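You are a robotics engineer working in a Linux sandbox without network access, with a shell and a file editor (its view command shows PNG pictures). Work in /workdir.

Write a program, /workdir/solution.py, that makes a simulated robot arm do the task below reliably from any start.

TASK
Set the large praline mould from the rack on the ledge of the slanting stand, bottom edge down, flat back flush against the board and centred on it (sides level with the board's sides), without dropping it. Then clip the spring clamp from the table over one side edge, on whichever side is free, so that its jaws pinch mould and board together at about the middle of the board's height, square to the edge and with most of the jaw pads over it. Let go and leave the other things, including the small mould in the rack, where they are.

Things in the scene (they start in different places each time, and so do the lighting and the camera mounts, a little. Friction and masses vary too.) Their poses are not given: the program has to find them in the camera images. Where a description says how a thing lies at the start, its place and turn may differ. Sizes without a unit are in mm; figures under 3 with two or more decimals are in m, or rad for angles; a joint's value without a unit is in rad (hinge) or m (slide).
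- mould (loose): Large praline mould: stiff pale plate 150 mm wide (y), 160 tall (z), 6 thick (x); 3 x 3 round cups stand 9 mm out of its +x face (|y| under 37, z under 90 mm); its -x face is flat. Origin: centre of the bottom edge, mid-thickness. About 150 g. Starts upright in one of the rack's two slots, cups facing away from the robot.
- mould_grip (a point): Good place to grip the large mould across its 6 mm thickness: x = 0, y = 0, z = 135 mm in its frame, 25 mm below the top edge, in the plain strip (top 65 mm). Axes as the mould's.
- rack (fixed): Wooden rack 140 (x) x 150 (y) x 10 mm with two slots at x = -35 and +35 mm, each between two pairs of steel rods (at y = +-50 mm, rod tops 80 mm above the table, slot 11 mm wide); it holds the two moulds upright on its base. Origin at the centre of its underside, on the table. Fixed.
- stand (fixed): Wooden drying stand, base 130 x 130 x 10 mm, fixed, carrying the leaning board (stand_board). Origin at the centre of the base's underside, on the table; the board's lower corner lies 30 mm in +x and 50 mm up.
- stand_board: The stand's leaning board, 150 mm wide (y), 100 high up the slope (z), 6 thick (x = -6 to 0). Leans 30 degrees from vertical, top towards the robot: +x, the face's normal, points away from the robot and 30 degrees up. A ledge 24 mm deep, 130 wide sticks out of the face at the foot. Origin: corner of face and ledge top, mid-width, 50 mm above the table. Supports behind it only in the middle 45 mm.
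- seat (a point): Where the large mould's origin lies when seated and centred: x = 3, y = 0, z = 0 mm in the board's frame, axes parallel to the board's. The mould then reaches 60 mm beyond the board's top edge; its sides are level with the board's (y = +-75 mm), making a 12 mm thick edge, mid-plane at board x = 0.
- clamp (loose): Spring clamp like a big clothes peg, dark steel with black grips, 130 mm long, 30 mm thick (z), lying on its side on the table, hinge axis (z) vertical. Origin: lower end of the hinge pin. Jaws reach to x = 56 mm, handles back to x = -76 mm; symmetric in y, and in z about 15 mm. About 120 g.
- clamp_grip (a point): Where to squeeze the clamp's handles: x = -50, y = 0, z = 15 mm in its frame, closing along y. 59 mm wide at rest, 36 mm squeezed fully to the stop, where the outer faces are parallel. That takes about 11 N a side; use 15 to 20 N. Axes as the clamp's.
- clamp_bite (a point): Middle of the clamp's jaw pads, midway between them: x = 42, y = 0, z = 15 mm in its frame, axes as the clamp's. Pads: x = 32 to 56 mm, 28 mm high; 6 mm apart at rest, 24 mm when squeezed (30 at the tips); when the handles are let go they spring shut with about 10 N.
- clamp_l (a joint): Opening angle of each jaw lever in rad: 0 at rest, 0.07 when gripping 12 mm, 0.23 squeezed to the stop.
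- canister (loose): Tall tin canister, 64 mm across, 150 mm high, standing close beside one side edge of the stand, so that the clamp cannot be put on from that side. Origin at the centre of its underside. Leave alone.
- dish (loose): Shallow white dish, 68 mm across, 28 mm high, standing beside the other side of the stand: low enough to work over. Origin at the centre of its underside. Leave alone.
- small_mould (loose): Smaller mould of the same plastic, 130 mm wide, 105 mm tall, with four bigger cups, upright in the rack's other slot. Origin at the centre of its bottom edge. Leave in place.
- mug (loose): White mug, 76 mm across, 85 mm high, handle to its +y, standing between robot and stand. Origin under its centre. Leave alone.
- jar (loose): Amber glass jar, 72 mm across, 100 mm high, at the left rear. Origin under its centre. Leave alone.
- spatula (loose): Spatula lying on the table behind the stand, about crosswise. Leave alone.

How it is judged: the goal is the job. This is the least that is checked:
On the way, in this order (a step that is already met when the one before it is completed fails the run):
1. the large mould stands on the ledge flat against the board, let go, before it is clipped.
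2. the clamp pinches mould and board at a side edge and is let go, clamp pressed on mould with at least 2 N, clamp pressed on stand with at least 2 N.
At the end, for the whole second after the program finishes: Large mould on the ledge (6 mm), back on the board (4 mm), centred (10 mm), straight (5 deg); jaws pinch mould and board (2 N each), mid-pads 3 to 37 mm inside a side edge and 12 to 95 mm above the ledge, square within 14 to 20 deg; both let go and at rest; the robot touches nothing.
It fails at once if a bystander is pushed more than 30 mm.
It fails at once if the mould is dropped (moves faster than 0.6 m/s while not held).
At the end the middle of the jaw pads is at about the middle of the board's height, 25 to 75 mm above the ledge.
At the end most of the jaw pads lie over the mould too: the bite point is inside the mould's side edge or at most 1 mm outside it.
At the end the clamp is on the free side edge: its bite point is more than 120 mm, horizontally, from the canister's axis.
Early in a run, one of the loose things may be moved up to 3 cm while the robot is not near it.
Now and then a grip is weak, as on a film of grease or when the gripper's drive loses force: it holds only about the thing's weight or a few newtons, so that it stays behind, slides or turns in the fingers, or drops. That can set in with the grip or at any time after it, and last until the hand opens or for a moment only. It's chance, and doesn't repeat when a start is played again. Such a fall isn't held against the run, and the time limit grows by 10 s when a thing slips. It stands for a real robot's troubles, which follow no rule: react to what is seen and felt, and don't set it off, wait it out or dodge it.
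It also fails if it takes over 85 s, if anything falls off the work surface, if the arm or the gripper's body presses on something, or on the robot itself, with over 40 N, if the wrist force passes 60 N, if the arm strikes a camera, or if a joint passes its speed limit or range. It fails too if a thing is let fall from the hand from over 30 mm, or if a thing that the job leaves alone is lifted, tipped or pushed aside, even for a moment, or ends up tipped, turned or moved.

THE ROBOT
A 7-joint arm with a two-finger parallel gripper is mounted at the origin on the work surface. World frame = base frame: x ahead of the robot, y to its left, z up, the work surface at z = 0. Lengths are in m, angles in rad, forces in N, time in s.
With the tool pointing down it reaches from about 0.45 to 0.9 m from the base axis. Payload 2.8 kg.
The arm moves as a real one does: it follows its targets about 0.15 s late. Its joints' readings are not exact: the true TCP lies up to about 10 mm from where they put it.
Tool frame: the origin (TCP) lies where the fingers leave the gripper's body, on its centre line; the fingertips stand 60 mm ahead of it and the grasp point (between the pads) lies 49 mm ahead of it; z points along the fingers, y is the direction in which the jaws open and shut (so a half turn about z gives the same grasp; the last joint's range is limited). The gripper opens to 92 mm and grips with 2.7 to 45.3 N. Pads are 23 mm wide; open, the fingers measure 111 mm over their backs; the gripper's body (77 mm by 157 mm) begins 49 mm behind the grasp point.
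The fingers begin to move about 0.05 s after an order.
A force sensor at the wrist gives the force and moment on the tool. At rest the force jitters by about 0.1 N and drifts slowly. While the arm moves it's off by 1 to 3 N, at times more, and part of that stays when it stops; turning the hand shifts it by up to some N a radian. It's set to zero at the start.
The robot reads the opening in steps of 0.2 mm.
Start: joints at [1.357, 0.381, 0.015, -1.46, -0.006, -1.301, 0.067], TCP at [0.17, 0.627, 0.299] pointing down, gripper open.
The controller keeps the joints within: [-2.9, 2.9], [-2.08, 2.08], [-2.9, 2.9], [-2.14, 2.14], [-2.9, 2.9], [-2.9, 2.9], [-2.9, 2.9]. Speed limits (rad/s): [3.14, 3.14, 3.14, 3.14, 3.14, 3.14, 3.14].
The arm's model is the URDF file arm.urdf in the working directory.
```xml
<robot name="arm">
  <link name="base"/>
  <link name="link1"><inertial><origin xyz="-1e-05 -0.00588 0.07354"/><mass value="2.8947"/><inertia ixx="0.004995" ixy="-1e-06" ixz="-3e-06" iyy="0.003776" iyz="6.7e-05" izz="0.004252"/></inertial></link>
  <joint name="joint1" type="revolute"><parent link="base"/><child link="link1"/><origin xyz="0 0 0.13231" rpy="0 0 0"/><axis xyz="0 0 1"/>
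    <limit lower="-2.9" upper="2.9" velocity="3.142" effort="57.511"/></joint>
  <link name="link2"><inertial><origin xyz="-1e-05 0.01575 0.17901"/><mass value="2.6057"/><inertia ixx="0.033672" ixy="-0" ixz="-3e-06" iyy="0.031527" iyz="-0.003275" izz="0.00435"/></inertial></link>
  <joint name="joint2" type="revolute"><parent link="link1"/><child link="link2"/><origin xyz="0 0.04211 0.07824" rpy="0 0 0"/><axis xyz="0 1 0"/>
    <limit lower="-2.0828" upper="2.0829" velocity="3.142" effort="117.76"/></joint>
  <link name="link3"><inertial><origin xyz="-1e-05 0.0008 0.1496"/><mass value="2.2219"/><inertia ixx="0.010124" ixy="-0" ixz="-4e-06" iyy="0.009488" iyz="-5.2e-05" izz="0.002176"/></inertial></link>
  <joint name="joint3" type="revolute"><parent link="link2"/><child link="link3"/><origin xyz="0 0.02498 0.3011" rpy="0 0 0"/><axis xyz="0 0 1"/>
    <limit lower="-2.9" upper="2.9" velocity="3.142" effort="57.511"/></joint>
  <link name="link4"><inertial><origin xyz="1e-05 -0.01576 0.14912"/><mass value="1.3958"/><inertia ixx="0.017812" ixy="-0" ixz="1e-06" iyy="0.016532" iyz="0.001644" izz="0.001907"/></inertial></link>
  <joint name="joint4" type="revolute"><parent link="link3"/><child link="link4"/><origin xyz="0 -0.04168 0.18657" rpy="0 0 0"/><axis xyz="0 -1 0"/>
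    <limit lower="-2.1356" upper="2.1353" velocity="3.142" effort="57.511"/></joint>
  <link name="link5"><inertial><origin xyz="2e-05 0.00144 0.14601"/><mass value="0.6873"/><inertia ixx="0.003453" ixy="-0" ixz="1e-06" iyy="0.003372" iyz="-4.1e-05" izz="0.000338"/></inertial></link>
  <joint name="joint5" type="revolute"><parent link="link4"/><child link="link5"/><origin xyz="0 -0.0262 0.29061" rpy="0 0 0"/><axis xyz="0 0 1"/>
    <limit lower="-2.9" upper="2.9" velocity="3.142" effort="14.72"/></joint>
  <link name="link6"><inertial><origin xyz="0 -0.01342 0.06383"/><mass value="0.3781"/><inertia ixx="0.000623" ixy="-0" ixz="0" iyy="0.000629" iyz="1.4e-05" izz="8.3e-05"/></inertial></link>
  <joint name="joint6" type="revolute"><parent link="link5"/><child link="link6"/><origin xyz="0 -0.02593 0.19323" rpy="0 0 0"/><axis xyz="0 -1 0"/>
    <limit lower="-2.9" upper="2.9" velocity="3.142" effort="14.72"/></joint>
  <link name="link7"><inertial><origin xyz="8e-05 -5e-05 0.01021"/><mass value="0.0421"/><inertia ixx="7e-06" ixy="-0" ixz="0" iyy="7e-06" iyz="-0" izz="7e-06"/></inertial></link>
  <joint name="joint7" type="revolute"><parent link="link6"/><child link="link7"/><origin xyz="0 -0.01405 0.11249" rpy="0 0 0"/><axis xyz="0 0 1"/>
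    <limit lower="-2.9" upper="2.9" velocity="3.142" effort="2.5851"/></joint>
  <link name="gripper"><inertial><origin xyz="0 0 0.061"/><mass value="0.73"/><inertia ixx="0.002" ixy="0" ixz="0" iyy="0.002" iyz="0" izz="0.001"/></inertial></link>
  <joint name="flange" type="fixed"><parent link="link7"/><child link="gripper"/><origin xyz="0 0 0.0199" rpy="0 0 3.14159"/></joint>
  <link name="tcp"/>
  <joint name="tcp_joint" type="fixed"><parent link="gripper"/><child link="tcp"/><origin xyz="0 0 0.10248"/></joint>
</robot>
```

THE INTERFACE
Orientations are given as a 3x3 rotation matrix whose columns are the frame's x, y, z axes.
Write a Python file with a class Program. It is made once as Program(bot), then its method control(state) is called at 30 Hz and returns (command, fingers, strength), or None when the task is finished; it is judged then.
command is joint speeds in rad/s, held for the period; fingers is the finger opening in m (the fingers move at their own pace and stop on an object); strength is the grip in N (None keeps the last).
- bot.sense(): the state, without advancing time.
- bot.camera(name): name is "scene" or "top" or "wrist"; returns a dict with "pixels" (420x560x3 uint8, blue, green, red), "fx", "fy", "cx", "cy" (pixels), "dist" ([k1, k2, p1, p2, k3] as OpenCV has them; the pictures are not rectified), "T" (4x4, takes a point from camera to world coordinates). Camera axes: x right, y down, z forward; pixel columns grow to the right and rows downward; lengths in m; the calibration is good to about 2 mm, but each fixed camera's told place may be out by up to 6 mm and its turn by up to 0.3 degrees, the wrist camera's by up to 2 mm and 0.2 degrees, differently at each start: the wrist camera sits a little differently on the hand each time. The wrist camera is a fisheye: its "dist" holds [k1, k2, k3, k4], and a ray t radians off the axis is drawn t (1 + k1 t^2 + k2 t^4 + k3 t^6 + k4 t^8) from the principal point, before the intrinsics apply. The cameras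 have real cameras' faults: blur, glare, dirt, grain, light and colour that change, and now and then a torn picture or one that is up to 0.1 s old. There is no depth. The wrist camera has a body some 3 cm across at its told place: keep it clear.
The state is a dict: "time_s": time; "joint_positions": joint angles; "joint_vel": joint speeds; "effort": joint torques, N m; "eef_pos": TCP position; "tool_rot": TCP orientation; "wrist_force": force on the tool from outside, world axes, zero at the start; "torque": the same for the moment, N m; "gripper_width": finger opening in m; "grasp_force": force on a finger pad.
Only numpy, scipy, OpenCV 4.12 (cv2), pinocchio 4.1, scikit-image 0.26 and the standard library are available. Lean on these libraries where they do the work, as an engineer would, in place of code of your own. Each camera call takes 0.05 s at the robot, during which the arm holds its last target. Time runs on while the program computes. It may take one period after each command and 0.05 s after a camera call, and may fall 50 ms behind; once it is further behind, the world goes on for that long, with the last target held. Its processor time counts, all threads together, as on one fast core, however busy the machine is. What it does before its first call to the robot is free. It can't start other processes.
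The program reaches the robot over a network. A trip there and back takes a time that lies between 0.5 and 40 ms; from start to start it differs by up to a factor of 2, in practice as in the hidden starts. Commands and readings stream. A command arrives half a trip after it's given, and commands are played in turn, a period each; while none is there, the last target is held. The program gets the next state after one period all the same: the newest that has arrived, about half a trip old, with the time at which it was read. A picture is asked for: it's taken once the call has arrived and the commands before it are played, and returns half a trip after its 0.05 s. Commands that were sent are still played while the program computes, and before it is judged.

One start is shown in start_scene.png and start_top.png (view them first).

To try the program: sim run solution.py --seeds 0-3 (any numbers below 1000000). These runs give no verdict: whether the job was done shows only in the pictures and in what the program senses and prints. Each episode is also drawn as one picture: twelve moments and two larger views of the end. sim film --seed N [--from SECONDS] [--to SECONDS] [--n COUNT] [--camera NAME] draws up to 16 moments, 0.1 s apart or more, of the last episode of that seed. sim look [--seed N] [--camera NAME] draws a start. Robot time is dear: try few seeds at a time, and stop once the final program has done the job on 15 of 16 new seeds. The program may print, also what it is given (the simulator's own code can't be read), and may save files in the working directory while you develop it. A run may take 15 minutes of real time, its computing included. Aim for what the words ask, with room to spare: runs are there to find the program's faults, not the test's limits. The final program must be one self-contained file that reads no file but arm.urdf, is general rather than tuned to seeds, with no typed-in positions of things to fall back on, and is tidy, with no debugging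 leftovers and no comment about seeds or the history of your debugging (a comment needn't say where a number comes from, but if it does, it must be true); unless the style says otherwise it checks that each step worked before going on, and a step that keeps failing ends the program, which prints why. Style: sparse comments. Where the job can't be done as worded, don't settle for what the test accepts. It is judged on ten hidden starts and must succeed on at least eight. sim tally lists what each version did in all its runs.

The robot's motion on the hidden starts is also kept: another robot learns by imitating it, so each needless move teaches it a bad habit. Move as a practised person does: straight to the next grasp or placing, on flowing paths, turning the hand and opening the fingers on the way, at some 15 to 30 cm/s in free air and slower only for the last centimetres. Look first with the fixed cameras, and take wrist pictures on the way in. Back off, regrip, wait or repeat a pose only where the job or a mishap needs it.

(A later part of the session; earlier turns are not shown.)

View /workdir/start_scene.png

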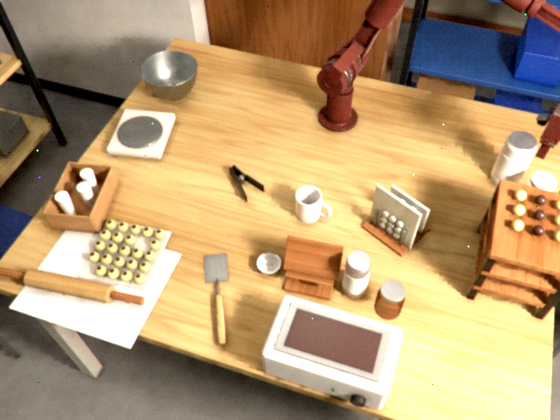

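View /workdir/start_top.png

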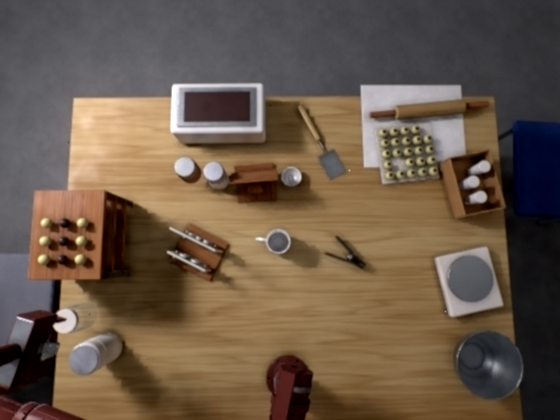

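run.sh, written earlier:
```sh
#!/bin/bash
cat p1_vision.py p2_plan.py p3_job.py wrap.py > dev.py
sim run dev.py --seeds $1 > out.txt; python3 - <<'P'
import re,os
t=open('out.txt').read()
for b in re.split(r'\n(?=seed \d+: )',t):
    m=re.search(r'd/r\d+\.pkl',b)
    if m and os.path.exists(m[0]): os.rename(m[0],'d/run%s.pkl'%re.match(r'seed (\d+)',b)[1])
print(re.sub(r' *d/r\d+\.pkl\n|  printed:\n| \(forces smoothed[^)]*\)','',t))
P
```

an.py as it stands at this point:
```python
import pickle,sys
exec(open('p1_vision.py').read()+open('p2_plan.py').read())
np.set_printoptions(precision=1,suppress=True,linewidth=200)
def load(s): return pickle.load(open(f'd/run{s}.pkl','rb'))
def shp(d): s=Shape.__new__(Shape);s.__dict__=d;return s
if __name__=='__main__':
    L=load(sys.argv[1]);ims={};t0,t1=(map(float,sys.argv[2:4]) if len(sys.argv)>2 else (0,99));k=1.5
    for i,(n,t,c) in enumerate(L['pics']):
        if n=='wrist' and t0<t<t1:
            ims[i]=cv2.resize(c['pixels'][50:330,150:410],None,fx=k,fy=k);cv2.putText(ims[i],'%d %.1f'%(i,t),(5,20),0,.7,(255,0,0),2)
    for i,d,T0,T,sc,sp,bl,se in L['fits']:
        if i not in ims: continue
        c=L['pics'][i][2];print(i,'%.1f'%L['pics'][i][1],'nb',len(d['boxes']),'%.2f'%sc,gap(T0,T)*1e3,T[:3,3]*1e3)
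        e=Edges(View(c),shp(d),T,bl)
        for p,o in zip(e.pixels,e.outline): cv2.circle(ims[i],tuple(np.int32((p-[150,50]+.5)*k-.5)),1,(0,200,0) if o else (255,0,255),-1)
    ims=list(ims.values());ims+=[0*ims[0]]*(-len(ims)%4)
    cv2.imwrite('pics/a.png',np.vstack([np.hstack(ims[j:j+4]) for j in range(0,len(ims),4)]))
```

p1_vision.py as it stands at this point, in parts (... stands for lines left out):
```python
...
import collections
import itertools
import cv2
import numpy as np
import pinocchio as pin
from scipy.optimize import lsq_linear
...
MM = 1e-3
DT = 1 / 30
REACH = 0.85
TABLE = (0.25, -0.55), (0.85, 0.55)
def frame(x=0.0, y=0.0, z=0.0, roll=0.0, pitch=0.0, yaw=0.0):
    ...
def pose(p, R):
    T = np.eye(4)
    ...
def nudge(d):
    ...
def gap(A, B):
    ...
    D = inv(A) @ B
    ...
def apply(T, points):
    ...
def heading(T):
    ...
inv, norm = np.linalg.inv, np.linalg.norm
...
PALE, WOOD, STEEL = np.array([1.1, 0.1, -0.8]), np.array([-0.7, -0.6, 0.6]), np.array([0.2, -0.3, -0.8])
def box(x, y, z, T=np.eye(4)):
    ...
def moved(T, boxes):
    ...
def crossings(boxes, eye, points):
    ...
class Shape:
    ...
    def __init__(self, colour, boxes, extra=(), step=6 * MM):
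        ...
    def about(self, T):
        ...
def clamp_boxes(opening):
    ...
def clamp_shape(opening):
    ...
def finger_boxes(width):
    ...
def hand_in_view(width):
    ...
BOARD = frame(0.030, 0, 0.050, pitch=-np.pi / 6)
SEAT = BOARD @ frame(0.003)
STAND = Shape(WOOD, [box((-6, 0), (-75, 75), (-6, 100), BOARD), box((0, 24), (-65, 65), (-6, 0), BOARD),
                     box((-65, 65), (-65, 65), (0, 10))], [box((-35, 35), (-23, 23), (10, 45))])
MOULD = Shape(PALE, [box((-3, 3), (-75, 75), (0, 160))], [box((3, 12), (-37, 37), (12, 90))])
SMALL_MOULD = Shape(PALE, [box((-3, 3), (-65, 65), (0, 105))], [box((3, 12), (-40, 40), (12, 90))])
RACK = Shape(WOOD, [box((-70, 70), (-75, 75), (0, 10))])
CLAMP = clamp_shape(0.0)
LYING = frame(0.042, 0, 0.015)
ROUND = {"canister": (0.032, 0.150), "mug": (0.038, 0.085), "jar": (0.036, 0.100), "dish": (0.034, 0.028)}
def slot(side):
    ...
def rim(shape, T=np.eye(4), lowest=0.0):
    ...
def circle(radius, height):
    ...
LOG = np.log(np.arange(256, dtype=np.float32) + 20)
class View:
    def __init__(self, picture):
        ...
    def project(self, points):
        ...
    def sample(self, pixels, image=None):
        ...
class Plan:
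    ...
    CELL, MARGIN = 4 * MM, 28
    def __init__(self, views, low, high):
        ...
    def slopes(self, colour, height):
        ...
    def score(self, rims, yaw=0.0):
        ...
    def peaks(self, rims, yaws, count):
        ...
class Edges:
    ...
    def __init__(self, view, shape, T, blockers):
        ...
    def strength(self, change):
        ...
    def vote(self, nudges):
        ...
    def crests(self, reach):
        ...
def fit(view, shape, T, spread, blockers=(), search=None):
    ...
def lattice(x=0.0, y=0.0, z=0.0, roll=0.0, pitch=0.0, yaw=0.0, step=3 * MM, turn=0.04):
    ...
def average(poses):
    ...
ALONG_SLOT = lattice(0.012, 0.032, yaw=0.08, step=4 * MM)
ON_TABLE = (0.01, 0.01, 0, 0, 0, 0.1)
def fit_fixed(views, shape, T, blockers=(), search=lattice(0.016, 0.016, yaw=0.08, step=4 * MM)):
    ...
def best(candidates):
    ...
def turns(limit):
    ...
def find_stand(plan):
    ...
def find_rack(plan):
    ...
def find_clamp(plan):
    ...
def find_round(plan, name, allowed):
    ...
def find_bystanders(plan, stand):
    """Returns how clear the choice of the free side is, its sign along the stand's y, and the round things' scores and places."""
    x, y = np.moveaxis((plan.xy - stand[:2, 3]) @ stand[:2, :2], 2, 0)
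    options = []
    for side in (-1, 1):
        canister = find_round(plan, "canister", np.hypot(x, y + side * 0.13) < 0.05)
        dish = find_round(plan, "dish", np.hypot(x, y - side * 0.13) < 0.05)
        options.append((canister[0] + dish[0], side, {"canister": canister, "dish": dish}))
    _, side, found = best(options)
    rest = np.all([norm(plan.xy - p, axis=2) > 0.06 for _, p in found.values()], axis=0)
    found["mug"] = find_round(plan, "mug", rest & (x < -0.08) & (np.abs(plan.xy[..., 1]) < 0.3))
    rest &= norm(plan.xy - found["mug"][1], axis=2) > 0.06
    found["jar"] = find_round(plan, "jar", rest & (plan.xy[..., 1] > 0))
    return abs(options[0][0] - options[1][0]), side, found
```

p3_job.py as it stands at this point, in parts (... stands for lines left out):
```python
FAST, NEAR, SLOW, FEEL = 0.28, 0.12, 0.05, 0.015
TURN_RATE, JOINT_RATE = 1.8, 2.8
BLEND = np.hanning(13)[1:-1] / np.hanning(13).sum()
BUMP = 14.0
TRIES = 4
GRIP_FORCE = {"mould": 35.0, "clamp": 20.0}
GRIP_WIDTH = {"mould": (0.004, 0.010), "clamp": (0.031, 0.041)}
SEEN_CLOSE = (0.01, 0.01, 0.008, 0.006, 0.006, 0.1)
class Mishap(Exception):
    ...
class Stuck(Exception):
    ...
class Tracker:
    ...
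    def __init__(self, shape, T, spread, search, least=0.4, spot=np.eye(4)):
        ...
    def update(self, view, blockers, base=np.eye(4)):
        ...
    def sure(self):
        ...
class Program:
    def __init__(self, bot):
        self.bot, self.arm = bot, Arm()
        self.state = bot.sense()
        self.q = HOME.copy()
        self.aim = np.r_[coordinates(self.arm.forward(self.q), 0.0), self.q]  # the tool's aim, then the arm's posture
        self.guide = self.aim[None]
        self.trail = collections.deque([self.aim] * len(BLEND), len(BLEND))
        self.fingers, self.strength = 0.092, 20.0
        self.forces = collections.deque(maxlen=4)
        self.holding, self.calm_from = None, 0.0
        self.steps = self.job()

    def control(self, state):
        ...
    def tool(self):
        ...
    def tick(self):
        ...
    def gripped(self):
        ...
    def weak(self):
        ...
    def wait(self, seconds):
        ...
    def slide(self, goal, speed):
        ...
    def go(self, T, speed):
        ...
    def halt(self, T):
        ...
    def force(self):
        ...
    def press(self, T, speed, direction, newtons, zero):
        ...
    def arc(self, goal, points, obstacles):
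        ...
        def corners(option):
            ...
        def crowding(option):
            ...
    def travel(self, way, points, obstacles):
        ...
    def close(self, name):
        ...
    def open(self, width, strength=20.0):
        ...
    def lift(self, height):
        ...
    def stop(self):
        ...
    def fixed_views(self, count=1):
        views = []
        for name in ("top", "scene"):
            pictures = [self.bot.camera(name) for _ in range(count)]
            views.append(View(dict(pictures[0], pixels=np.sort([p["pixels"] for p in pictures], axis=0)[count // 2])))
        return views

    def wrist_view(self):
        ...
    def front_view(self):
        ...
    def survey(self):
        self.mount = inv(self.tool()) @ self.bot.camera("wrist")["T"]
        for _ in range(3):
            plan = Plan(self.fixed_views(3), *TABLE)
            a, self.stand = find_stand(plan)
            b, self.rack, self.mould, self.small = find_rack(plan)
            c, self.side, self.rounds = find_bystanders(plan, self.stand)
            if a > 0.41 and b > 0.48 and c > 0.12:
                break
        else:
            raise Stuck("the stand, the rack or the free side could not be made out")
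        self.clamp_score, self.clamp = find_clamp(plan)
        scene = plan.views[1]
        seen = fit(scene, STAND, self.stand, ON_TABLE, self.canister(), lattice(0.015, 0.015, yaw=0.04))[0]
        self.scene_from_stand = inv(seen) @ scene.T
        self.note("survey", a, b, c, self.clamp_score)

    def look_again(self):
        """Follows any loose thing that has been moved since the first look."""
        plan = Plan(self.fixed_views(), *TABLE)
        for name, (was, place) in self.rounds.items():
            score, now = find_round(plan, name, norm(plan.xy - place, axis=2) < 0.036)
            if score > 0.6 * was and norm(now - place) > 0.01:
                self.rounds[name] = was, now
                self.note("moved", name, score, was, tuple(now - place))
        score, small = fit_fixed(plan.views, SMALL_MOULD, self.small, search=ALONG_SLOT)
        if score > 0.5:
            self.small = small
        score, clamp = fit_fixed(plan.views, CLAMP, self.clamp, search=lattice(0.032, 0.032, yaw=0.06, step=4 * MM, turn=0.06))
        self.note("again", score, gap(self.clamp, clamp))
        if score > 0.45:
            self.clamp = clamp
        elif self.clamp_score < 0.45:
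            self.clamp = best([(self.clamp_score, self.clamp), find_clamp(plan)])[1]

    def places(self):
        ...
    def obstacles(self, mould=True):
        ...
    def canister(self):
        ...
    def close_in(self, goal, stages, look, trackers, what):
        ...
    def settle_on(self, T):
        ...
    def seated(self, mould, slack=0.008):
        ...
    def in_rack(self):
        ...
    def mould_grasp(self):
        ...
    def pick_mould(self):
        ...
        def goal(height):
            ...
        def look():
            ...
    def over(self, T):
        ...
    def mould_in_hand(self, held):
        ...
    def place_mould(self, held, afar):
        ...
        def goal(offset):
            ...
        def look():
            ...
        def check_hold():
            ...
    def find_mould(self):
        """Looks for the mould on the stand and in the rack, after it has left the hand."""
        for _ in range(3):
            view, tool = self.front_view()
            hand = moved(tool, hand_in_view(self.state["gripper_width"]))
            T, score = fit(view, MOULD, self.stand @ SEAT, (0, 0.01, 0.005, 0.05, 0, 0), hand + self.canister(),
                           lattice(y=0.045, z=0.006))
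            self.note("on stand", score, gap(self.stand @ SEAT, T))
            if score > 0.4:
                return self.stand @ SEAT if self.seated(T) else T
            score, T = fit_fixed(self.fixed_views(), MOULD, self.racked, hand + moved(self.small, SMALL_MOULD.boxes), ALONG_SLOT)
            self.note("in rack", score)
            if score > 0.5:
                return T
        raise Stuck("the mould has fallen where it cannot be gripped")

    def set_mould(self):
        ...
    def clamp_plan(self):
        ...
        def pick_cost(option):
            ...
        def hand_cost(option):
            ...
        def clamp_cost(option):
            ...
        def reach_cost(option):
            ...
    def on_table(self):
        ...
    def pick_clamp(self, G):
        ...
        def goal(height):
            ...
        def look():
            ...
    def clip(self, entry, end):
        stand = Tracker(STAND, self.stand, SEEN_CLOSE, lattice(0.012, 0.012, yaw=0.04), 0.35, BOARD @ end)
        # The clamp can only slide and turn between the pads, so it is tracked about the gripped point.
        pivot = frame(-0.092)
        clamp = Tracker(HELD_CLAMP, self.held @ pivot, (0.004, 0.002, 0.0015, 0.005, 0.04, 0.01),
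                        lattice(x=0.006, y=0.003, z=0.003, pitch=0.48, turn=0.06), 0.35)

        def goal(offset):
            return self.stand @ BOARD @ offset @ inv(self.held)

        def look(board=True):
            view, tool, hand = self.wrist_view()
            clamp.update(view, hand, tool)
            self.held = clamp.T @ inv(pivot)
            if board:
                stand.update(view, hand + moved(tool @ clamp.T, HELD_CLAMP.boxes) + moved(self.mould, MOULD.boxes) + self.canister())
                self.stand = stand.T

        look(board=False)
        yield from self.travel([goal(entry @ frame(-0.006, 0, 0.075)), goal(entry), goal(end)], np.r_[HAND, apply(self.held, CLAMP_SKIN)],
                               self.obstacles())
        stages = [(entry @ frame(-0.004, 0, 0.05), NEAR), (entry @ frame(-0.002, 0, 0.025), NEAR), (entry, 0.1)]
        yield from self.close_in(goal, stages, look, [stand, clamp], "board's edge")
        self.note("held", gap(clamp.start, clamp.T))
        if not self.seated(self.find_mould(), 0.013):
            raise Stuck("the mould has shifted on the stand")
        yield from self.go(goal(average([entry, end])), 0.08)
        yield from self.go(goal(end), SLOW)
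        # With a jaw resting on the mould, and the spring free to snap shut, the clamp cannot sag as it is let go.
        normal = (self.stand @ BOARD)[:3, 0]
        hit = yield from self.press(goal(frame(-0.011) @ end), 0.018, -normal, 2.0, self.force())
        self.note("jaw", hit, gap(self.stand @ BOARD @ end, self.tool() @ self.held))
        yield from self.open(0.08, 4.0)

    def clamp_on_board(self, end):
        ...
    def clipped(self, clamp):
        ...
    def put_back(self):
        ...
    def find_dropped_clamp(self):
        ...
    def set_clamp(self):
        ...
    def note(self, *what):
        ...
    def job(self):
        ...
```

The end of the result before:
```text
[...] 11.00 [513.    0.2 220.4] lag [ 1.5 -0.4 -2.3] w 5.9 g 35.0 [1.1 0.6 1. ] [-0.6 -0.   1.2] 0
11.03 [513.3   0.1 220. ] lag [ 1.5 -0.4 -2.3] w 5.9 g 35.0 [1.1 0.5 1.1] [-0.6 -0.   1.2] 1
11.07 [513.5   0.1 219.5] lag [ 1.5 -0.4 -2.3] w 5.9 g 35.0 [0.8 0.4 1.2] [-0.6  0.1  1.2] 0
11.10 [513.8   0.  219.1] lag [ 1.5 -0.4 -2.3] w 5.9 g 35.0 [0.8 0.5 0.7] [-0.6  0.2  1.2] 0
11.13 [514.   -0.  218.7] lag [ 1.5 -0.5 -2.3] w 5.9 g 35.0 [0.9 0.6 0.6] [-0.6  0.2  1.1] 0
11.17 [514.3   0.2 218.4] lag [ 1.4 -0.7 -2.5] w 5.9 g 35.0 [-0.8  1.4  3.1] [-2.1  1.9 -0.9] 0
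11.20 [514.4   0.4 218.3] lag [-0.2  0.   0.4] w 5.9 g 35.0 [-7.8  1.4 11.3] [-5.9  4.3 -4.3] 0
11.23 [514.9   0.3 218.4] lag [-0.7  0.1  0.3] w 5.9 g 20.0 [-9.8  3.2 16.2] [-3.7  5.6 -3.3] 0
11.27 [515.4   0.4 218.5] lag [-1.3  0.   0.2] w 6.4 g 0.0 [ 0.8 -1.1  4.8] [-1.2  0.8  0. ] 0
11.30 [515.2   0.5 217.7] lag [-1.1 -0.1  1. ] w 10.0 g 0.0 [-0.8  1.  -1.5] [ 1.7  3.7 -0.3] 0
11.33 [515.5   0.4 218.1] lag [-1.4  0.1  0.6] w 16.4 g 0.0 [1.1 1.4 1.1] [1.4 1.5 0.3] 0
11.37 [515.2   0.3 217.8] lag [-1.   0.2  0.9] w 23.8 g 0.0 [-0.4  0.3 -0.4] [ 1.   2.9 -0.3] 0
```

```bash
cd /workdir; export OMP_NUM_THREADS=1 OPENBLAS_NUM_THREADS=1
python3 - <<'E'
s=open('p1_vision.py').read()
s=s.replace("np.hypot(x, y + side * 0.13) < 0.05","np.hypot(x, y + side * 0.122) < 0.035").replace("np.hypot(x, y - side * 0.13) < 0.05","np.hypot(x, y - side * 0.122) < 0.035").replace("canister[0] + dish[0]","canister[0] + 0.5 * dish[0]")
open('p1_vision.py','w').write(s)
s=open('p3_job.py').read()
s=s.replace("c > 0.12","c > 0.06").replace("a > 0.41 and b > 0.48","a > 0.4 and b > 0.48")
s=s.replace('''        # With a jaw resting on the mould, and the spring free to snap shut, the clamp cannot sag as it is let go.
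''','''        # With a jaw resting against the board, and the spring free to snap shut, the clamp cannot sag as it is let go.
''').replace("self.press(goal(frame(-0.011) @ end), 0.018, -normal, 2.0","self.press(goal(frame(0.011) @ end), 0.018, normal, 2.0")
s=s.replace('''            views.append(View(dict(pictures[0], pixels=np.sort([p["pixels"] for p in pictures], axis=0)[count // 2])))''','''            pixels = np.sort([p["pixels"] for p in pictures], axis=0)[count // 2]
            views.append(View(dict(pictures[0], pixels=pixels, T=self.drift @ pictures[0]["T"])))''')
s=s.replace("        self.holding, self.calm_from = None, 0.0\n","        self.holding, self.calm_from = None, 0.0\n        self.drift = np.eye(4)  # from where the fixed cameras put things to where the arm finds them\n")
s=s.replace('''        self.clamp_score, self.clamp = find_clamp(plan)
''','''        self.clamp_score, self.clamp = find_clamp(plan)
        self.first_stand = self.stand
''')
s=s.replace('''        """Follows any loose thing that has been moved since the first look."""
''','''        """Shifts the first look onto the stand as the wrist camera found it, and follows anything that has been moved."""
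        self.drift = frame(*(self.stand - self.first_stand)[:2, 3])
        self.rack, self.small, self.clamp = (self.drift @ T for T in (self.rack, self.small, self.clamp))
        self.rounds = {name: (score, place + self.drift[:2, 3]) for name, (score, place) in self.rounds.items()}
''').replace('''        if score > 0.5:
            self.small = small''','''        self.note("small", score, gap(self.small, small), self.drift[:2, 3] * 1e3)
        if score > 0.55 and abs(gap(self.small, small)[1]) > 0.012:
            self.small = small''')
open('p3_job.py','w').write(s)
E
cat > wrap3.py <<'E'
class Program(Program):
    act=None;done=()
    def control(s,st):
        r=super().control(st)
        if r is None: return r
        v,f,g=r;t=st['time_s']
        if s.holding!=getattr(s,'lh',None): s.lh=s.holding;s.t0=t
        for k,(name,after,dur,ff,gg) in enumerate(CASES[int(abs(LOGS['pics'][1][2]['T'][0,3]*1e5))]):
            if k not in s.done and s.act is None and s.holding==name and t-s.t0>after:
                s.done+=(k,);s.act=(t+dur,ff,gg);print('%.1f INJECT'%t,name,after,dur,ff,gg)
        if s.act:
            if t>s.act[0] or f>.02: s.act=None
            else: f=s.act[1] or f;g=s.act[2] or g
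        return v,f,g
CASES={38176:[('mould',.03,9,.008,10),('clamp',.05,9,None,6)],
 36017:[('mould',1.5,.08,.0075,None),('clamp',1.5,9,None,6)],
 38662:[('mould',.55,9,.008,10),('clamp',.9,.4,.09,None)],
 34981:[('mould',3.0,.08,.0075,None),('clamp',5.0,9,None,6)]}
E
./run.sh 1,8,9,10 wrap3.py | grep -v -E "travel [12] 0|mould grasp|drawn|board True|survey"; sim tally | tail -2
```

```text
seed 1: ran (37.71 s, 1.38 s of it while the program computed)
  peaks: {'wrist_N': 20.66, 'joint_speed': 0.54}
    9.8 in hand 0.901 [ 0.   1.7  1.7 14.  -0.   0. ]
    10.1 INJECT mould 3.0 0.08 0.0075 None
    Trying again: the hand met something
    11.8 in hand 0.896 [  0.    2.1 -14.9   3.6  -0.    0. ]
    12.3 in hand 0.908 [  0.    2.1 -14.5   5.2  -0.    0. ]
    14.4 ledge [ 2.8  0.2 -0.5 -0.3 -3.9 -1.1] [-0.1  1.1  2.6]
    14.6 on stand 0.906 [ 0.   0.2 -1.1 -1.5 -0.   0. ]
    14.6 small 0.704 [ 0.9 -0.8  0.  -0.  -0.  27.9] [ 6.7 -0.3]
    14.6 again 0.605 [-17.6  17.9  -0.    0.    0.   -0.9]
    14.6 plan 0.0 [-0.092, 0.0, 0.002, 0.0, 0.2] 0.052 0.082 0.0
    22.7 held [ -0.    0.3  -0.2 -12.9  -1.5  -2. ]
    22.7 on stand 0.918 [ 0.   0.4 -1.  -2.  -0.   0. ]
    23.7 INJECT clamp 5.0 9 None 6
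    25.0 on board 0.222 [ 18.6  -2.1  24.6   3.1   4.7 -27.7]
    25.0 on board 0.215 [  25.2    1.8   15.8    1.3 -138.4   -5.3]
    25.0 on board 0.185 [23.3  1.4 16.3  1.2  8.  15.3]
    Trying again: the clamp slipped
    25.0 where it was 0.223
    25.0 dropped 0.4358089 [646.3 158.8  15. ]
    25.0 plan 0.0 [-0.092, 0.0, 0.002, 0.0, 0.2] 0.052 0.082 0.0
    26.7 unsure clamp
    26.9 unsure clamp
    27.2 unsure clamp
    27.4 unsure clamp
    27.6 unsure clamp
    Trying again: the wrist camera could not make out the clamp
    28.9 where it was 0.437
    28.9 dropped 0.4372723 [648.7 160.4  15. ]
    28.9 plan 0.0 [-0.092, 0.0, 0.002, 0.0, 0.2] 0.052 0.082 0.0
    30.3 unsure clamp
    33.6 held [  0.    0.4  -0.9 -13.8 -18.1  -3.4]
    33.6 on stand 0.919 [ 0.   0.4 -1.  -1.8 -0.   0. ]
    35.4 jaw True [-0.6  6.6  0.1 -0.7  2.6 -4. ]
    36.3 on board 0.603 [ -3.2   0.6   2.3  -6.7 -22.   -7.5]
    36.3 on stand 0.851 [ 0.   0.3 -0.8 -2.6 -0.   0. ]
    Done: the mould is clipped to the board.
seed 8: ran (28.02 s, 0.92 s of it while the program computed)
  peaks: {'wrist_N': 8.67, 'joint_speed': 0.32}
    5.0 INJECT mould 0.03 9 0.008 10
    6.1 on stand 0.296 [  0.   18.3 -11.8  28.4   0.    0. ]
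    6.1 in rack 0.552
    Trying again: the grip was weak
    11.8 in hand 0.594 [-0.   0.5  1.4 14.  -0.  -0. ]
    13.9 ledge [ 0.6  1.   2.2  0.9 -3.2 -1.2] [1.2 0.9 1.4]
    14.1 on stand 0.544 [-0.   1.8  3.2  2.8  0.  -0. ]
    14.1 small 0.712 [ 0.   0.6  0.  -0.   0.  -7.9] [0.8 9.3]
    14.1 again 0.656 [ 12.8 -10.6  -0.    0.   -0.   -7.9]
    14.1 plan 0.0 [-0.092, 0.0, 0.002, 0.0, 0.2] 0.052 0.082 0.0
    18.3 INJECT clamp 0.05 9 None 6
    Trying again: the clamp slipped
    20.0 where it was 0.5
    20.0 plan 0.0 [-0.092, 0.0, 0.002, 0.0, 0.2] 0.052 0.082 0.0
    24.0 held [ -0.9   0.6  -1.2  -6.4 -44.   -5.7]
    24.0 on stand 0.699 [-0.   1.1  3.8  4.2 -0.  -0. ]
    25.7 jaw True [ 1.5 -4.8 -0.4  1.7 -2.1  2.6]
    26.6 on board 0.62 [-2.2  0.1 -3.5  4.3 11.  -9.4]
    26.6 on stand 0.688 [-0.   0.8  3.8  2.   0.  -0. ]
    Done: the mould is clipped to the board.
seed 9: ran (11.38 s, 0.88 s of it while the program computed)
  peaks: {'wrist_N': 5.55, 'joint_speed': 0.24}
    8.6 INJECT mould 1.5 0.08 0.0075 None
    9.6 on stand 0.318 [  0.    5.2  10.  -60.1  -0.    0. ]
    9.6 in rack 0.335
    9.6 on stand 0.331 [  0.    4.6  10.1 -64.3  -0.    0. ]
    9.6 in rack 0.343
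    9.6 on stand 0.294 [  0.    7.7 -10.7 -45.3  -0.    0. ]
    9.6 in rack 0.299
    Stopped: the mould has fallen where it cannot be gripped
seed 10: ran (40.06 s, 1.25 s of it while the program computed)
  peaks: {'wrist_N': 5.73, 'joint_speed': 0.41}
    5.3 INJECT mould 0.55 9 0.008 10
    7.8 in hand 0.297 [ 0.  -5.2 20.1 47.1 -0.   0. ]
    9.4 board False [-4.7  0.3  7.3  0.3 -0.1 -0.1]
    11.4 no ledge
    11.4 ledge [ -5.    0.5 -17.6   0.5  -0.1   0.2] [-0.1 -0.1 -0.1]
    11.6 on stand 0.189 [  0.  -42.6  -7.1  35.8   0.    0. ]
    11.6 in rack 0.607
    Trying again: the mould is not centred on the board
    18.1 in hand 0.572 [ 0.   4.5  4.7 29.7 -0.  -0. ]
    20.3 ledge [ 2.8  0.2  1.8  0.8 -1.4 -2. ] [-0.6 -0.1  1.6]
    20.5 on stand 0.628 [-0.   4.5  4.4 -1.5 -0.  -0. ]
    20.5 small 0.641 [-0.5  0.1 -0.   0.   0.   2.2] [2.4 5. ]
    20.5 again 0.667 [ 16.4 -13.4  -0.   -0.   -0.  -11.5]
    20.5 plan 0.0 [-0.092, 0.0, 0.002, 0.0, 0.2] 0.052 0.082 0.0
    26.0 INJECT clamp 0.9 0.4 0.09 None
    Trying again: the clamp slipped
    30.8 where it was 0.043
    30.8 dropped 0.5214558 [ 411.7 -346.8   15. ]
    30.8 plan 0.306 [-0.092, 0.0, 0.006, 0.0, 0.0] 0.052 0.082 0.0
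    36.0 held [  1.3   1.6   1.   -1.4 -20.7  50.4]
    36.0 on stand 0.614 [-0.   3.1  4.6 -7.9 -0.  -0. ]
    37.7 jaw True [ 1.5 -6.1  0.   1.7 -1.2  3.6]
    38.6 on board 0.679 [ -1.9   0.1  -1.2   4.2 -12.4  -0.1]
    38.6 on stand 0.635 [-0.   3.2  5.1 -9.   0.  -0. ]
    Done: the mould is clipped to the board.
4 run

version 10, dev.py: 4 runs, on seeds 1,8-10; peak wrist force 21 N, highest fall 136 mm, largest shift of a thing to be left alone 2 mm
The program as it stands hasn't run.
```

```bash
cd /workdir; wc -l p*.py; cat p1_vision.py
```

```bash
cd /workdir; cat p2_plan.py; cat run.sh wrap.py wrap3.py
```

```bash
cd /workdir; head -c 29000 p3_job.py
```

```bash
cd /workdir; tail -c +29001 p3_job.py; sim tally
```

```text
  377 p1_vision.py
  189 p2_plan.py
  649 p3_job.py
  633 p3t.py
 1848 total
"""Sets the large praline mould on the drying stand and clips it to the board."""
import collections
import itertools

import cv2
import numpy as np
import pinocchio as pin
from scipy.optimize import lsq_linear

cv2.setNumThreads(1)
MM = 1e-3
DT = 1 / 30
REACH = 0.85
TABLE = (0.25, -0.55), (0.85, 0.55)


def frame(x=0.0, y=0.0, z=0.0, roll=0.0, pitch=0.0, yaw=0.0):
    return pose(np.array([x, y, z]), pin.rpy.rpyToMatrix(roll, pitch, yaw))


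def pose(p, R):
    T = np.eye(4)
    T[:3, :3], T[:3, 3] = R, p
    return T


def nudge(d):
    return pose(d[:3], pin.exp3(np.array(d[3:], float)))


def gap(A, B):
    """The nudge, in A's frame, that takes A to B."""
    D = inv(A) @ B
    return np.r_[D[:3, 3], pin.log3(np.ascontiguousarray(D[:3, :3]))]


def apply(T, points):
    return points @ T[:3, :3].T + T[:3, 3]


def heading(T):
    return np.arctan2(T[1, 0], T[0, 0])


inv, norm = np.linalg.inv, np.linalg.norm

# ---------------------------------------------------------------- shapes

# Weights on log blue, green and red that rise from the background into each material.
PALE, WOOD, STEEL = np.array([1.1, 0.1, -0.8]), np.array([-0.7, -0.6, 0.6]), np.array([0.2, -0.3, -0.8])


def box(x, y, z, T=np.eye(4)):
    """A box from its extents in mm in the frame T, as centre frame and half sizes."""
    span = np.array([x, y, z], float) * MM
    return T @ frame(*span.mean(1)), np.abs(span[:, 1] - span[:, 0]) / 2


def moved(T, boxes):
    return [(T @ C, half) for C, half in boxes]


def crossings(boxes, eye, points):
    """Where each ray enters each box: 0 at the eye, 1 at the point, inf for a miss."""
    frames = inv(np.array([C for C, _ in boxes]))
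    half = np.array([h for _, h in boxes])[:, :, None] - 0.2 * MM
    start = (frames[:, :3, :3] @ eye + frames[:, :3, 3])[:, :, None]
    ray = frames[:, :3, :3] @ (points - eye).T + 1e-12
    a, b = (-half - start) / ray, (half - start) / ray
    near, far = np.minimum(a, b).max(1), np.maximum(a, b).min(1)
    return np.where((near < far) & (far > 0), near, np.inf)


class Shape:
    """Boxes of one material, with points along their edges. `extra` boxes only hide things."""

    def __init__(self, colour, boxes, extra=(), step=6 * MM):
        self.colour, self.boxes, self.count, self.step = colour, list(boxes) + list(extra), len(boxes), step
        rows = []
        for C, half in boxes:
            for k, s, t in itertools.product(range(3), (-1, 1), (-1, 1)):
                i, j = (k + 1) % 3, (k + 2) % 3
                count = max(3, round(2 * half[k] / step))
                middle = C[:3, 3] + s * half[i] * C[:3, i] + t * half[j] * C[:3, j]
                for u in ((np.arange(count) + 0.5) / count * 2 - 1) * (half[k] - 0.7 * MM):
                    rows.append([middle + u * C[:3, k], C[:3, k], s * C[:3, i], t * C[:3, j]])
        self.points, self.along, self.face_a, self.face_b = np.array(rows).transpose(1, 0, 2)

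    def about(self, T):
        """The same shape with T as its frame."""
        boxes = moved(inv(T), self.boxes)
        return Shape(self.colour, boxes[:self.count], boxes[self.count:], self.step)


def clamp_boxes(opening):
    """The clamp about its bite point, with its levers at the given angle."""
    boxes = []
    for s in (1, -1):
        jaw = frame(-0.042, yaw=s * (opening - 0.07))
        handle = frame(-0.042, yaw=s * (opening - 0.23))
        boxes += [box((-2, 56), (9.5 * s, 14 * s), (-15, 15), jaw), box((32, 56), (6 * s, 9.5 * s), (-14, 14), jaw),
                  box((-79, -4), (14 * s, 18 * s), (-15, 15), handle)]
    return boxes


def clamp_shape(opening):
    return Shape(STEEL, clamp_boxes(opening), [box((-49, -35), (-7, 7), (-15, 18))], 4 * MM)


def finger_boxes(width):
    w = width / MM / 2
    return [box((-12, 12), (s * w, s * (w + 10)), (0, 60)) for s in (1, -1)]


def hand_in_view(width):
    return finger_boxes(width) + [box((-39, 39), (-79, 79), (-100, -42)), box((-10, 10), (-79, 79), (-42, 0))]


BOARD = frame(0.030, 0, 0.050, pitch=-np.pi / 6)
SEAT = BOARD @ frame(0.003)
STAND = Shape(WOOD, [box((-6, 0), (-75, 75), (-6, 100), BOARD), box((0, 24), (-65, 65), (-6, 0), BOARD),
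                     box((-65, 65), (-65, 65), (0, 10))], [box((-35, 35), (-23, 23), (10, 45))])
MOULD = Shape(PALE, [box((-3, 3), (-75, 75), (0, 160))], [box((3, 12), (-37, 37), (12, 90))])
SMALL_MOULD = Shape(PALE, [box((-3, 3), (-65, 65), (0, 105))], [box((3, 12), (-40, 40), (12, 90))])
RACK = Shape(WOOD, [box((-70, 70), (-75, 75), (0, 10))])
CLAMP = clamp_shape(0.0)
LYING = frame(0.042, 0, 0.015)
ROUND = {"canister": (0.032, 0.150), "mug": (0.038, 0.085), "jar": (0.036, 0.100), "dish": (0.034, 0.028)}


def slot(side):
    return frame(side * 0.035, 0, 0.010)


def rim(shape, T=np.eye(4), lowest=0.0):
    """A shape's level upper edges as (colour, points, inward directions), for searching from above."""
    points = apply(T, shape.points)
    along, a, b = (v @ T[:3, :3].T for v in (shape.along, shape.face_a, shape.face_b))
    keep = (np.abs(along[:, 2]) < 0.1) & (np.maximum(a[:, 2], b[:, 2]) > 0.8) & (points[:, 2] > lowest)
    inward = -np.where((a[:, 2] < b[:, 2])[:, None], a, b)[keep, :2]
    return shape.colour, points[keep], inward / norm(inward, axis=1, keepdims=True)


def circle(radius, height):
    turn = np.linspace(0, 2 * np.pi, 40, endpoint=False)
    out = np.c_[np.cos(turn), np.sin(turn)]
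    return PALE, np.c_[radius * out, np.full(len(out), height)], -out


# ---------------------------------------------------------------- vision

LOG = np.log(np.arange(256, dtype=np.float32) + 20)


class View:
    def __init__(self, picture):
        self.T, self.dist = np.array(picture["T"]), np.array(picture["dist"])
        self.focal, self.centre = np.array([picture["fx"], picture["fy"]]), np.array([picture["cx"], picture["cy"]])
        self.image = cv2.GaussianBlur(cv2.LUT(picture["pixels"], LOG), (0, 0), 0.8)

    def project(self, points):
        p = (points - self.T[:3, 3]) @ self.T[:3, :3]
        r = np.hypot(p[..., 0], p[..., 1]) + 1e-9
        if len(self.dist) == 4:
            t, terms = np.arctan2(r, p[..., 2]), self.dist
        else:
            t, terms = r / p[..., 2], self.dist[[0, 1, 4]]
        scale = t * np.polyval([*terms[::-1], 1], t * t) / r
        return p[..., :2] * scale[..., None] * self.focal + self.centre

    def sample(self, pixels, image=None):
        return cv2.remap(self.image if image is None else image, pixels.astype(np.float32), None,
                         cv2.INTER_LINEAR, borderMode=cv2.BORDER_REPLICATE)


class Plan:
    """The fixed cameras' pictures, laid on level planes over a patch of table, for template search."""
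    CELL, MARGIN = 4 * MM, 28

    def __init__(self, views, low, high):
        self.views, self.planes = views, {}
        axes = [np.arange(a - self.MARGIN * self.CELL, b + self.MARGIN * self.CELL, self.CELL) for a, b in zip(low, high)]
        self.grid = np.stack(np.meshgrid(*axes, indexing="ij"), -1)
        self.xy = self.grid[self.MARGIN:-self.MARGIN, self.MARGIN:-self.MARGIN]

    def slopes(self, colour, height):
        key = tuple(colour), height
        if key not in self.planes:
            points = np.dstack([self.grid, np.full(self.grid.shape[:2], height)])
            planes = []
            for view in self.views:
                value = cv2.transform(view.sample(view.project(points)), colour[None])
                slope = np.array([cv2.Sobel(value, -1, 0, 1), cv2.Sobel(value, -1, 1, 0)]) / 8
                size = np.hypot(*slope)
                unlike_table = np.clip((value - np.median(value[::4, ::4])) / 0.5, -1, 1)
                planes.append([*slope / (size + 0.025 + 0.5 * cv2.blur(size, (31, 31))), unlike_table])
            self.planes[key] = np.array(planes)
        return self.planes[key]

    def score(self, rims, yaw=0.0):
        R = frame(yaw=yaw)[:2, :2]
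        rows, columns = self.xy.shape[:2]
        total, count = np.zeros((len(self.views), rows, columns), np.float32), 0
        for colour, points, inward in rims:
            heights = np.round(points[:, 2] / 0.005) * 0.005
            cells = np.round(points[:, :2] @ R.T / self.CELL).astype(int) + self.MARGIN
            directions = np.round(inward @ R.T, 2)
            facing = {}
            for height, (i, j), (a, b) in zip(heights, cells, directions.tolist()):
                if (height, a, b) not in facing:
                    slopes = self.slopes(colour, height)
                    facing[height, a, b] = slopes[:, 0] * a + slopes[:, 1] * b + slopes[:, 2] * 0.15
                total += facing[height, a, b][:, i:i + rows, j:j + columns]
            count += len(points)
        # The cameras may disagree by a cell or two.
        return sum(cv2.dilate(t, np.ones((5, 5))) + 0.1 * t for t in total) / (1.1 * count * len(total))

    def peaks(self, rims, yaws, count):
        scores = np.array([self.score(rims, yaw) for yaw in yaws])
        best, found = np.where(norm(self.xy, axis=2) < REACH, scores.max(0), -1), []
        for _ in range(count):
            i, j = np.unravel_index(best.argmax(), best.shape)
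            found.append((best[i, j], frame(*self.xy[i, j], yaw=yaws[scores[:, i, j].argmax()])))
            best[norm(self.xy - self.xy[i, j], axis=2) < 0.04] = -1
        return found


class Edges:
    """The edges of a posed shape that one view shows, and how they move as the pose is nudged."""

    def __init__(self, view, shape, T, blockers):
        eye = apply(inv(T), view.T[:3, 3])
        sight = eye - shape.points
        sight /= norm(sight, axis=1, keepdims=True)
        a, b = (shape.face_a * sight).sum(1), (shape.face_b * sight).sum(1)
        hits = crossings(shape.boxes + moved(inv(T), blockers), eye, shape.points)
        pixels = view.project(apply(T, shape.points))
        inside = ((pixels > 8) & (pixels < np.array(view.image.shape[1::-1]) - 8)).all(1)
        seen = (np.maximum(a, b) > 0) & (hits.min(0) > 0.999) & inside & (np.abs((shape.along * sight).sum(1)) < 0.97)
        points, self.pixels = shape.points[seen], pixels[seen]
        outward = (shape.face_a + shape.face_b)[seen]
        # Only an outline against another material has a known sense.
        backed = np.isfinite(crossings(shape.boxes, eye, points + 0.7 * MM * outward)).any(0)
        self.outline = (np.minimum(a, b)[seen] < 0.04) & ~backed
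        self.weight = np.where(self.outline, 1.0, 0.4)
        shift = view.project(apply(T, points[:, None] + 1e-5 * np.eye(3))) - self.pixels[:, None]
        shift /= 1e-5
        self.motion = np.concatenate([shift, np.cross(points[:, :, None], shift, axis=1)], 1)
        tangent = np.einsum("nk,nkd->nd", shape.along[seen], shift)
        normal = tangent[:, ::-1] * [1, -1] / norm(tangent, axis=1, keepdims=True)
        self.normal = normal * -np.sign(np.einsum("nk,nkd,nd->n", outward, shift, normal))[:, None]
        self.view, self.colour = view, shape.colour

    def strength(self, change):
        """Edge strength in 0..1 from the change of log colour across each edge point."""
        signed = np.maximum(change @ self.colour.astype(np.float32), 0)
        return np.where(self.outline[:, None], signed, 0.5 * np.sqrt((change * change).sum(-1)))

    def vote(self, nudges):
        at = self.pixels[:, None] + nudges @ self.motion
        step = 1.5 * self.normal[:, None]
        strength = self.strength(self.view.sample(at + step) - self.view.sample(at - step))
        return self.weight @ (strength / (strength + 0.15)) / self.weight.sum()

    def crests(self, reach):
        """Offsets and strengths of the edges met along each point's normal."""
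        offsets = np.arange(-reach - 2, reach + 3)
        profile = self.view.sample(self.pixels[:, None] + offsets[:, None] * self.normal[:, None])
        s = self.strength(profile[:, 2:] - profile[:, :-2])
        left, middle, right = s[:, :-2], s[:, 1:-1], s[:, 2:]
        crest = (middle > left) & (middle >= right)
        between = 0.5 * (right - left) / np.where(crest, 2 * middle - left - right, np.inf)
        return offsets[2:-2] + between, crest * middle ** 2 / (middle ** 2 + 0.07 ** 2)


def fit(view, shape, T, spread, blockers=(), search=None):
    """Fits a shape's pose to a view, given the prior spread of each nudge and, optionally, nudges to try first.
    Returns the pose and the share of its edges that the picture bears out."""
    spread, prior = np.array(spread) + 1e-7, T
    if search is not None:
        edges = Edges(view, shape, T, blockers)
        if len(edges.pixels) < 12:
            return T, 0.0
        T = prior = T @ nudge(search[edges.vote(search).argmax()])
    for widths in ((3.0, 2.5, 2.0, 1.6), (1.6, 1.3, 1.0, 1.0)):
        edges = Edges(view, shape, T, blockers)
        if len(edges.pixels) < 12:
            return T, 0.0
        offsets, strength = edges.crests(6)
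        J = np.einsum("nkd,nd->nk", edges.motion, edges.normal)
        d, so_far = np.zeros(6), gap(prior, T)
        for width in np.repeat(widths, 2):
            like = strength * np.exp(-0.5 * ((offsets - (J @ d)[:, None]) / width) ** 2)
            total = like.sum(1)
            w = edges.weight * total / (total + 0.15) / (2 * width) ** 2
            aim = (like * offsets).sum(1) / (total + 1e-9)
            d = np.linalg.solve(J.T * w @ J + np.diag(spread ** -2), J.T * w @ aim - so_far / spread ** 2)
        T = T @ nudge(d)
    return T, float(edges.weight @ like.max(1) / edges.weight.sum())


def lattice(x=0.0, y=0.0, z=0.0, roll=0.0, pitch=0.0, yaw=0.0, step=3 * MM, turn=0.04):
    steps = [step] * 3 + [turn] * 3
    axes = [np.arange(-round(r / s), round(r / s) + 1) * s for r, s in zip((x, y, z, roll, pitch, yaw), steps)]
    return np.stack(np.meshgrid(*axes), -1).reshape(-1, 6)


def average(poses):
    return poses[0] @ nudge(np.median([gap(poses[0], T) for T in poses], axis=0))


ALONG_SLOT = lattice(0.012, 0.032, yaw=0.08, step=4 * MM)
ON_TABLE = (0.01, 0.01, 0, 0, 0, 0.1)


def fit_fixed(views, shape, T, blockers=(), search=lattice(0.016, 0.016, yaw=0.08, step=4 * MM)):
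    """Each fixed camera has its own error, so each is fitted alone."""
    poses, scores = zip(*[fit(view, shape, T, ON_TABLE, blockers, search) for view in views])
    weights = np.array(scores) ** 2 + 1e-6
    mean = weights @ np.array([gap(T, P) for P in poses]) / weights.sum()
    return float(np.mean(scores)), T @ nudge(mean)


def best(candidates):
    return max(candidates, key=lambda c: c[0])


def turns(limit):
    return np.radians(np.arange(-limit, limit + 1, 10))


def find_stand(plan):
    peaks = plan.peaks([rim(STAND)], turns(40), 5)
    return best(fit_fixed(plan.views, STAND, T) for _, T in peaks)


def find_rack(plan):
    """Returns the score and the poses of the rack, the large mould and the small mould."""
    found = []
    for side in (-1, 1):
        rims = [rim(RACK), rim(MOULD, slot(side)), rim(SMALL_MOULD, slot(-side))]
        for _, T in plan.peaks(rims, turns(70), 2):
            large, small = T @ slot(side), T @ slot(-side)
            a, large = fit_fixed(plan.views, MOULD, large, moved(small, SMALL_MOULD.boxes), ALONG_SLOT)
            b, small = fit_fixed(plan.views, SMALL_MOULD, small, moved(large, MOULD.boxes), ALONG_SLOT)
            c, T = fit_fixed(plan.views, RACK, T, moved(large, MOULD.boxes) + moved(small, SMALL_MOULD.boxes))
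            found.append(((a + b + c) / 3, T, large, small))
    return best(found)


def find_clamp(plan):
    peaks = plan.peaks([rim(Shape(STEEL, CLAMP.boxes[:6], step=9 * MM), LYING)], turns(180)[1:], 6)
    fits = [(score, *fit_fixed(plan.views, CLAMP, T @ LYING)) for score, T in peaks]
    return best((0.7 * b + 0.3 * a, T) for a, b, T in fits)


def find_round(plan, name, allowed):
    score = np.where(allowed, plan.score([circle(*ROUND[name])]), -1)
    i = np.unravel_index(score.argmax(), score.shape)
    return float(score[i]), plan.xy[i]


def find_bystanders(plan, stand):
    """Returns how clear the choice of the free side is, its sign along the stand's y, and the round things' scores and places."""
    x, y = np.moveaxis((plan.xy - stand[:2, 3]) @ stand[:2, :2], 2, 0)
    options = []
    for side in (-1, 1):
        canister = find_round(plan, "canister", np.hypot(x, y + side * 0.122) < 0.035)
        dish = find_round(plan, "dish", np.hypot(x, y - side * 0.122) < 0.035)
        options.append((canister[0] + 0.5 * dish[0], side, {"canister": canister, "dish": dish}))
    _, side, found = best(options)
    rest = np.all([norm(plan.xy - p, axis=2) > 0.06 for _, p in found.values()], axis=0)
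    found["mug"] = find_round(plan, "mug", rest & (x < -0.08) & (np.abs(plan.xy[..., 1]) < 0.3))
    rest &= norm(plan.xy - found["mug"][1], axis=2) > 0.06
    found["jar"] = find_round(plan, "jar", rest & (plan.xy[..., 1] > 0))
    return abs(options[0][0] - options[1][0]), side, found
```

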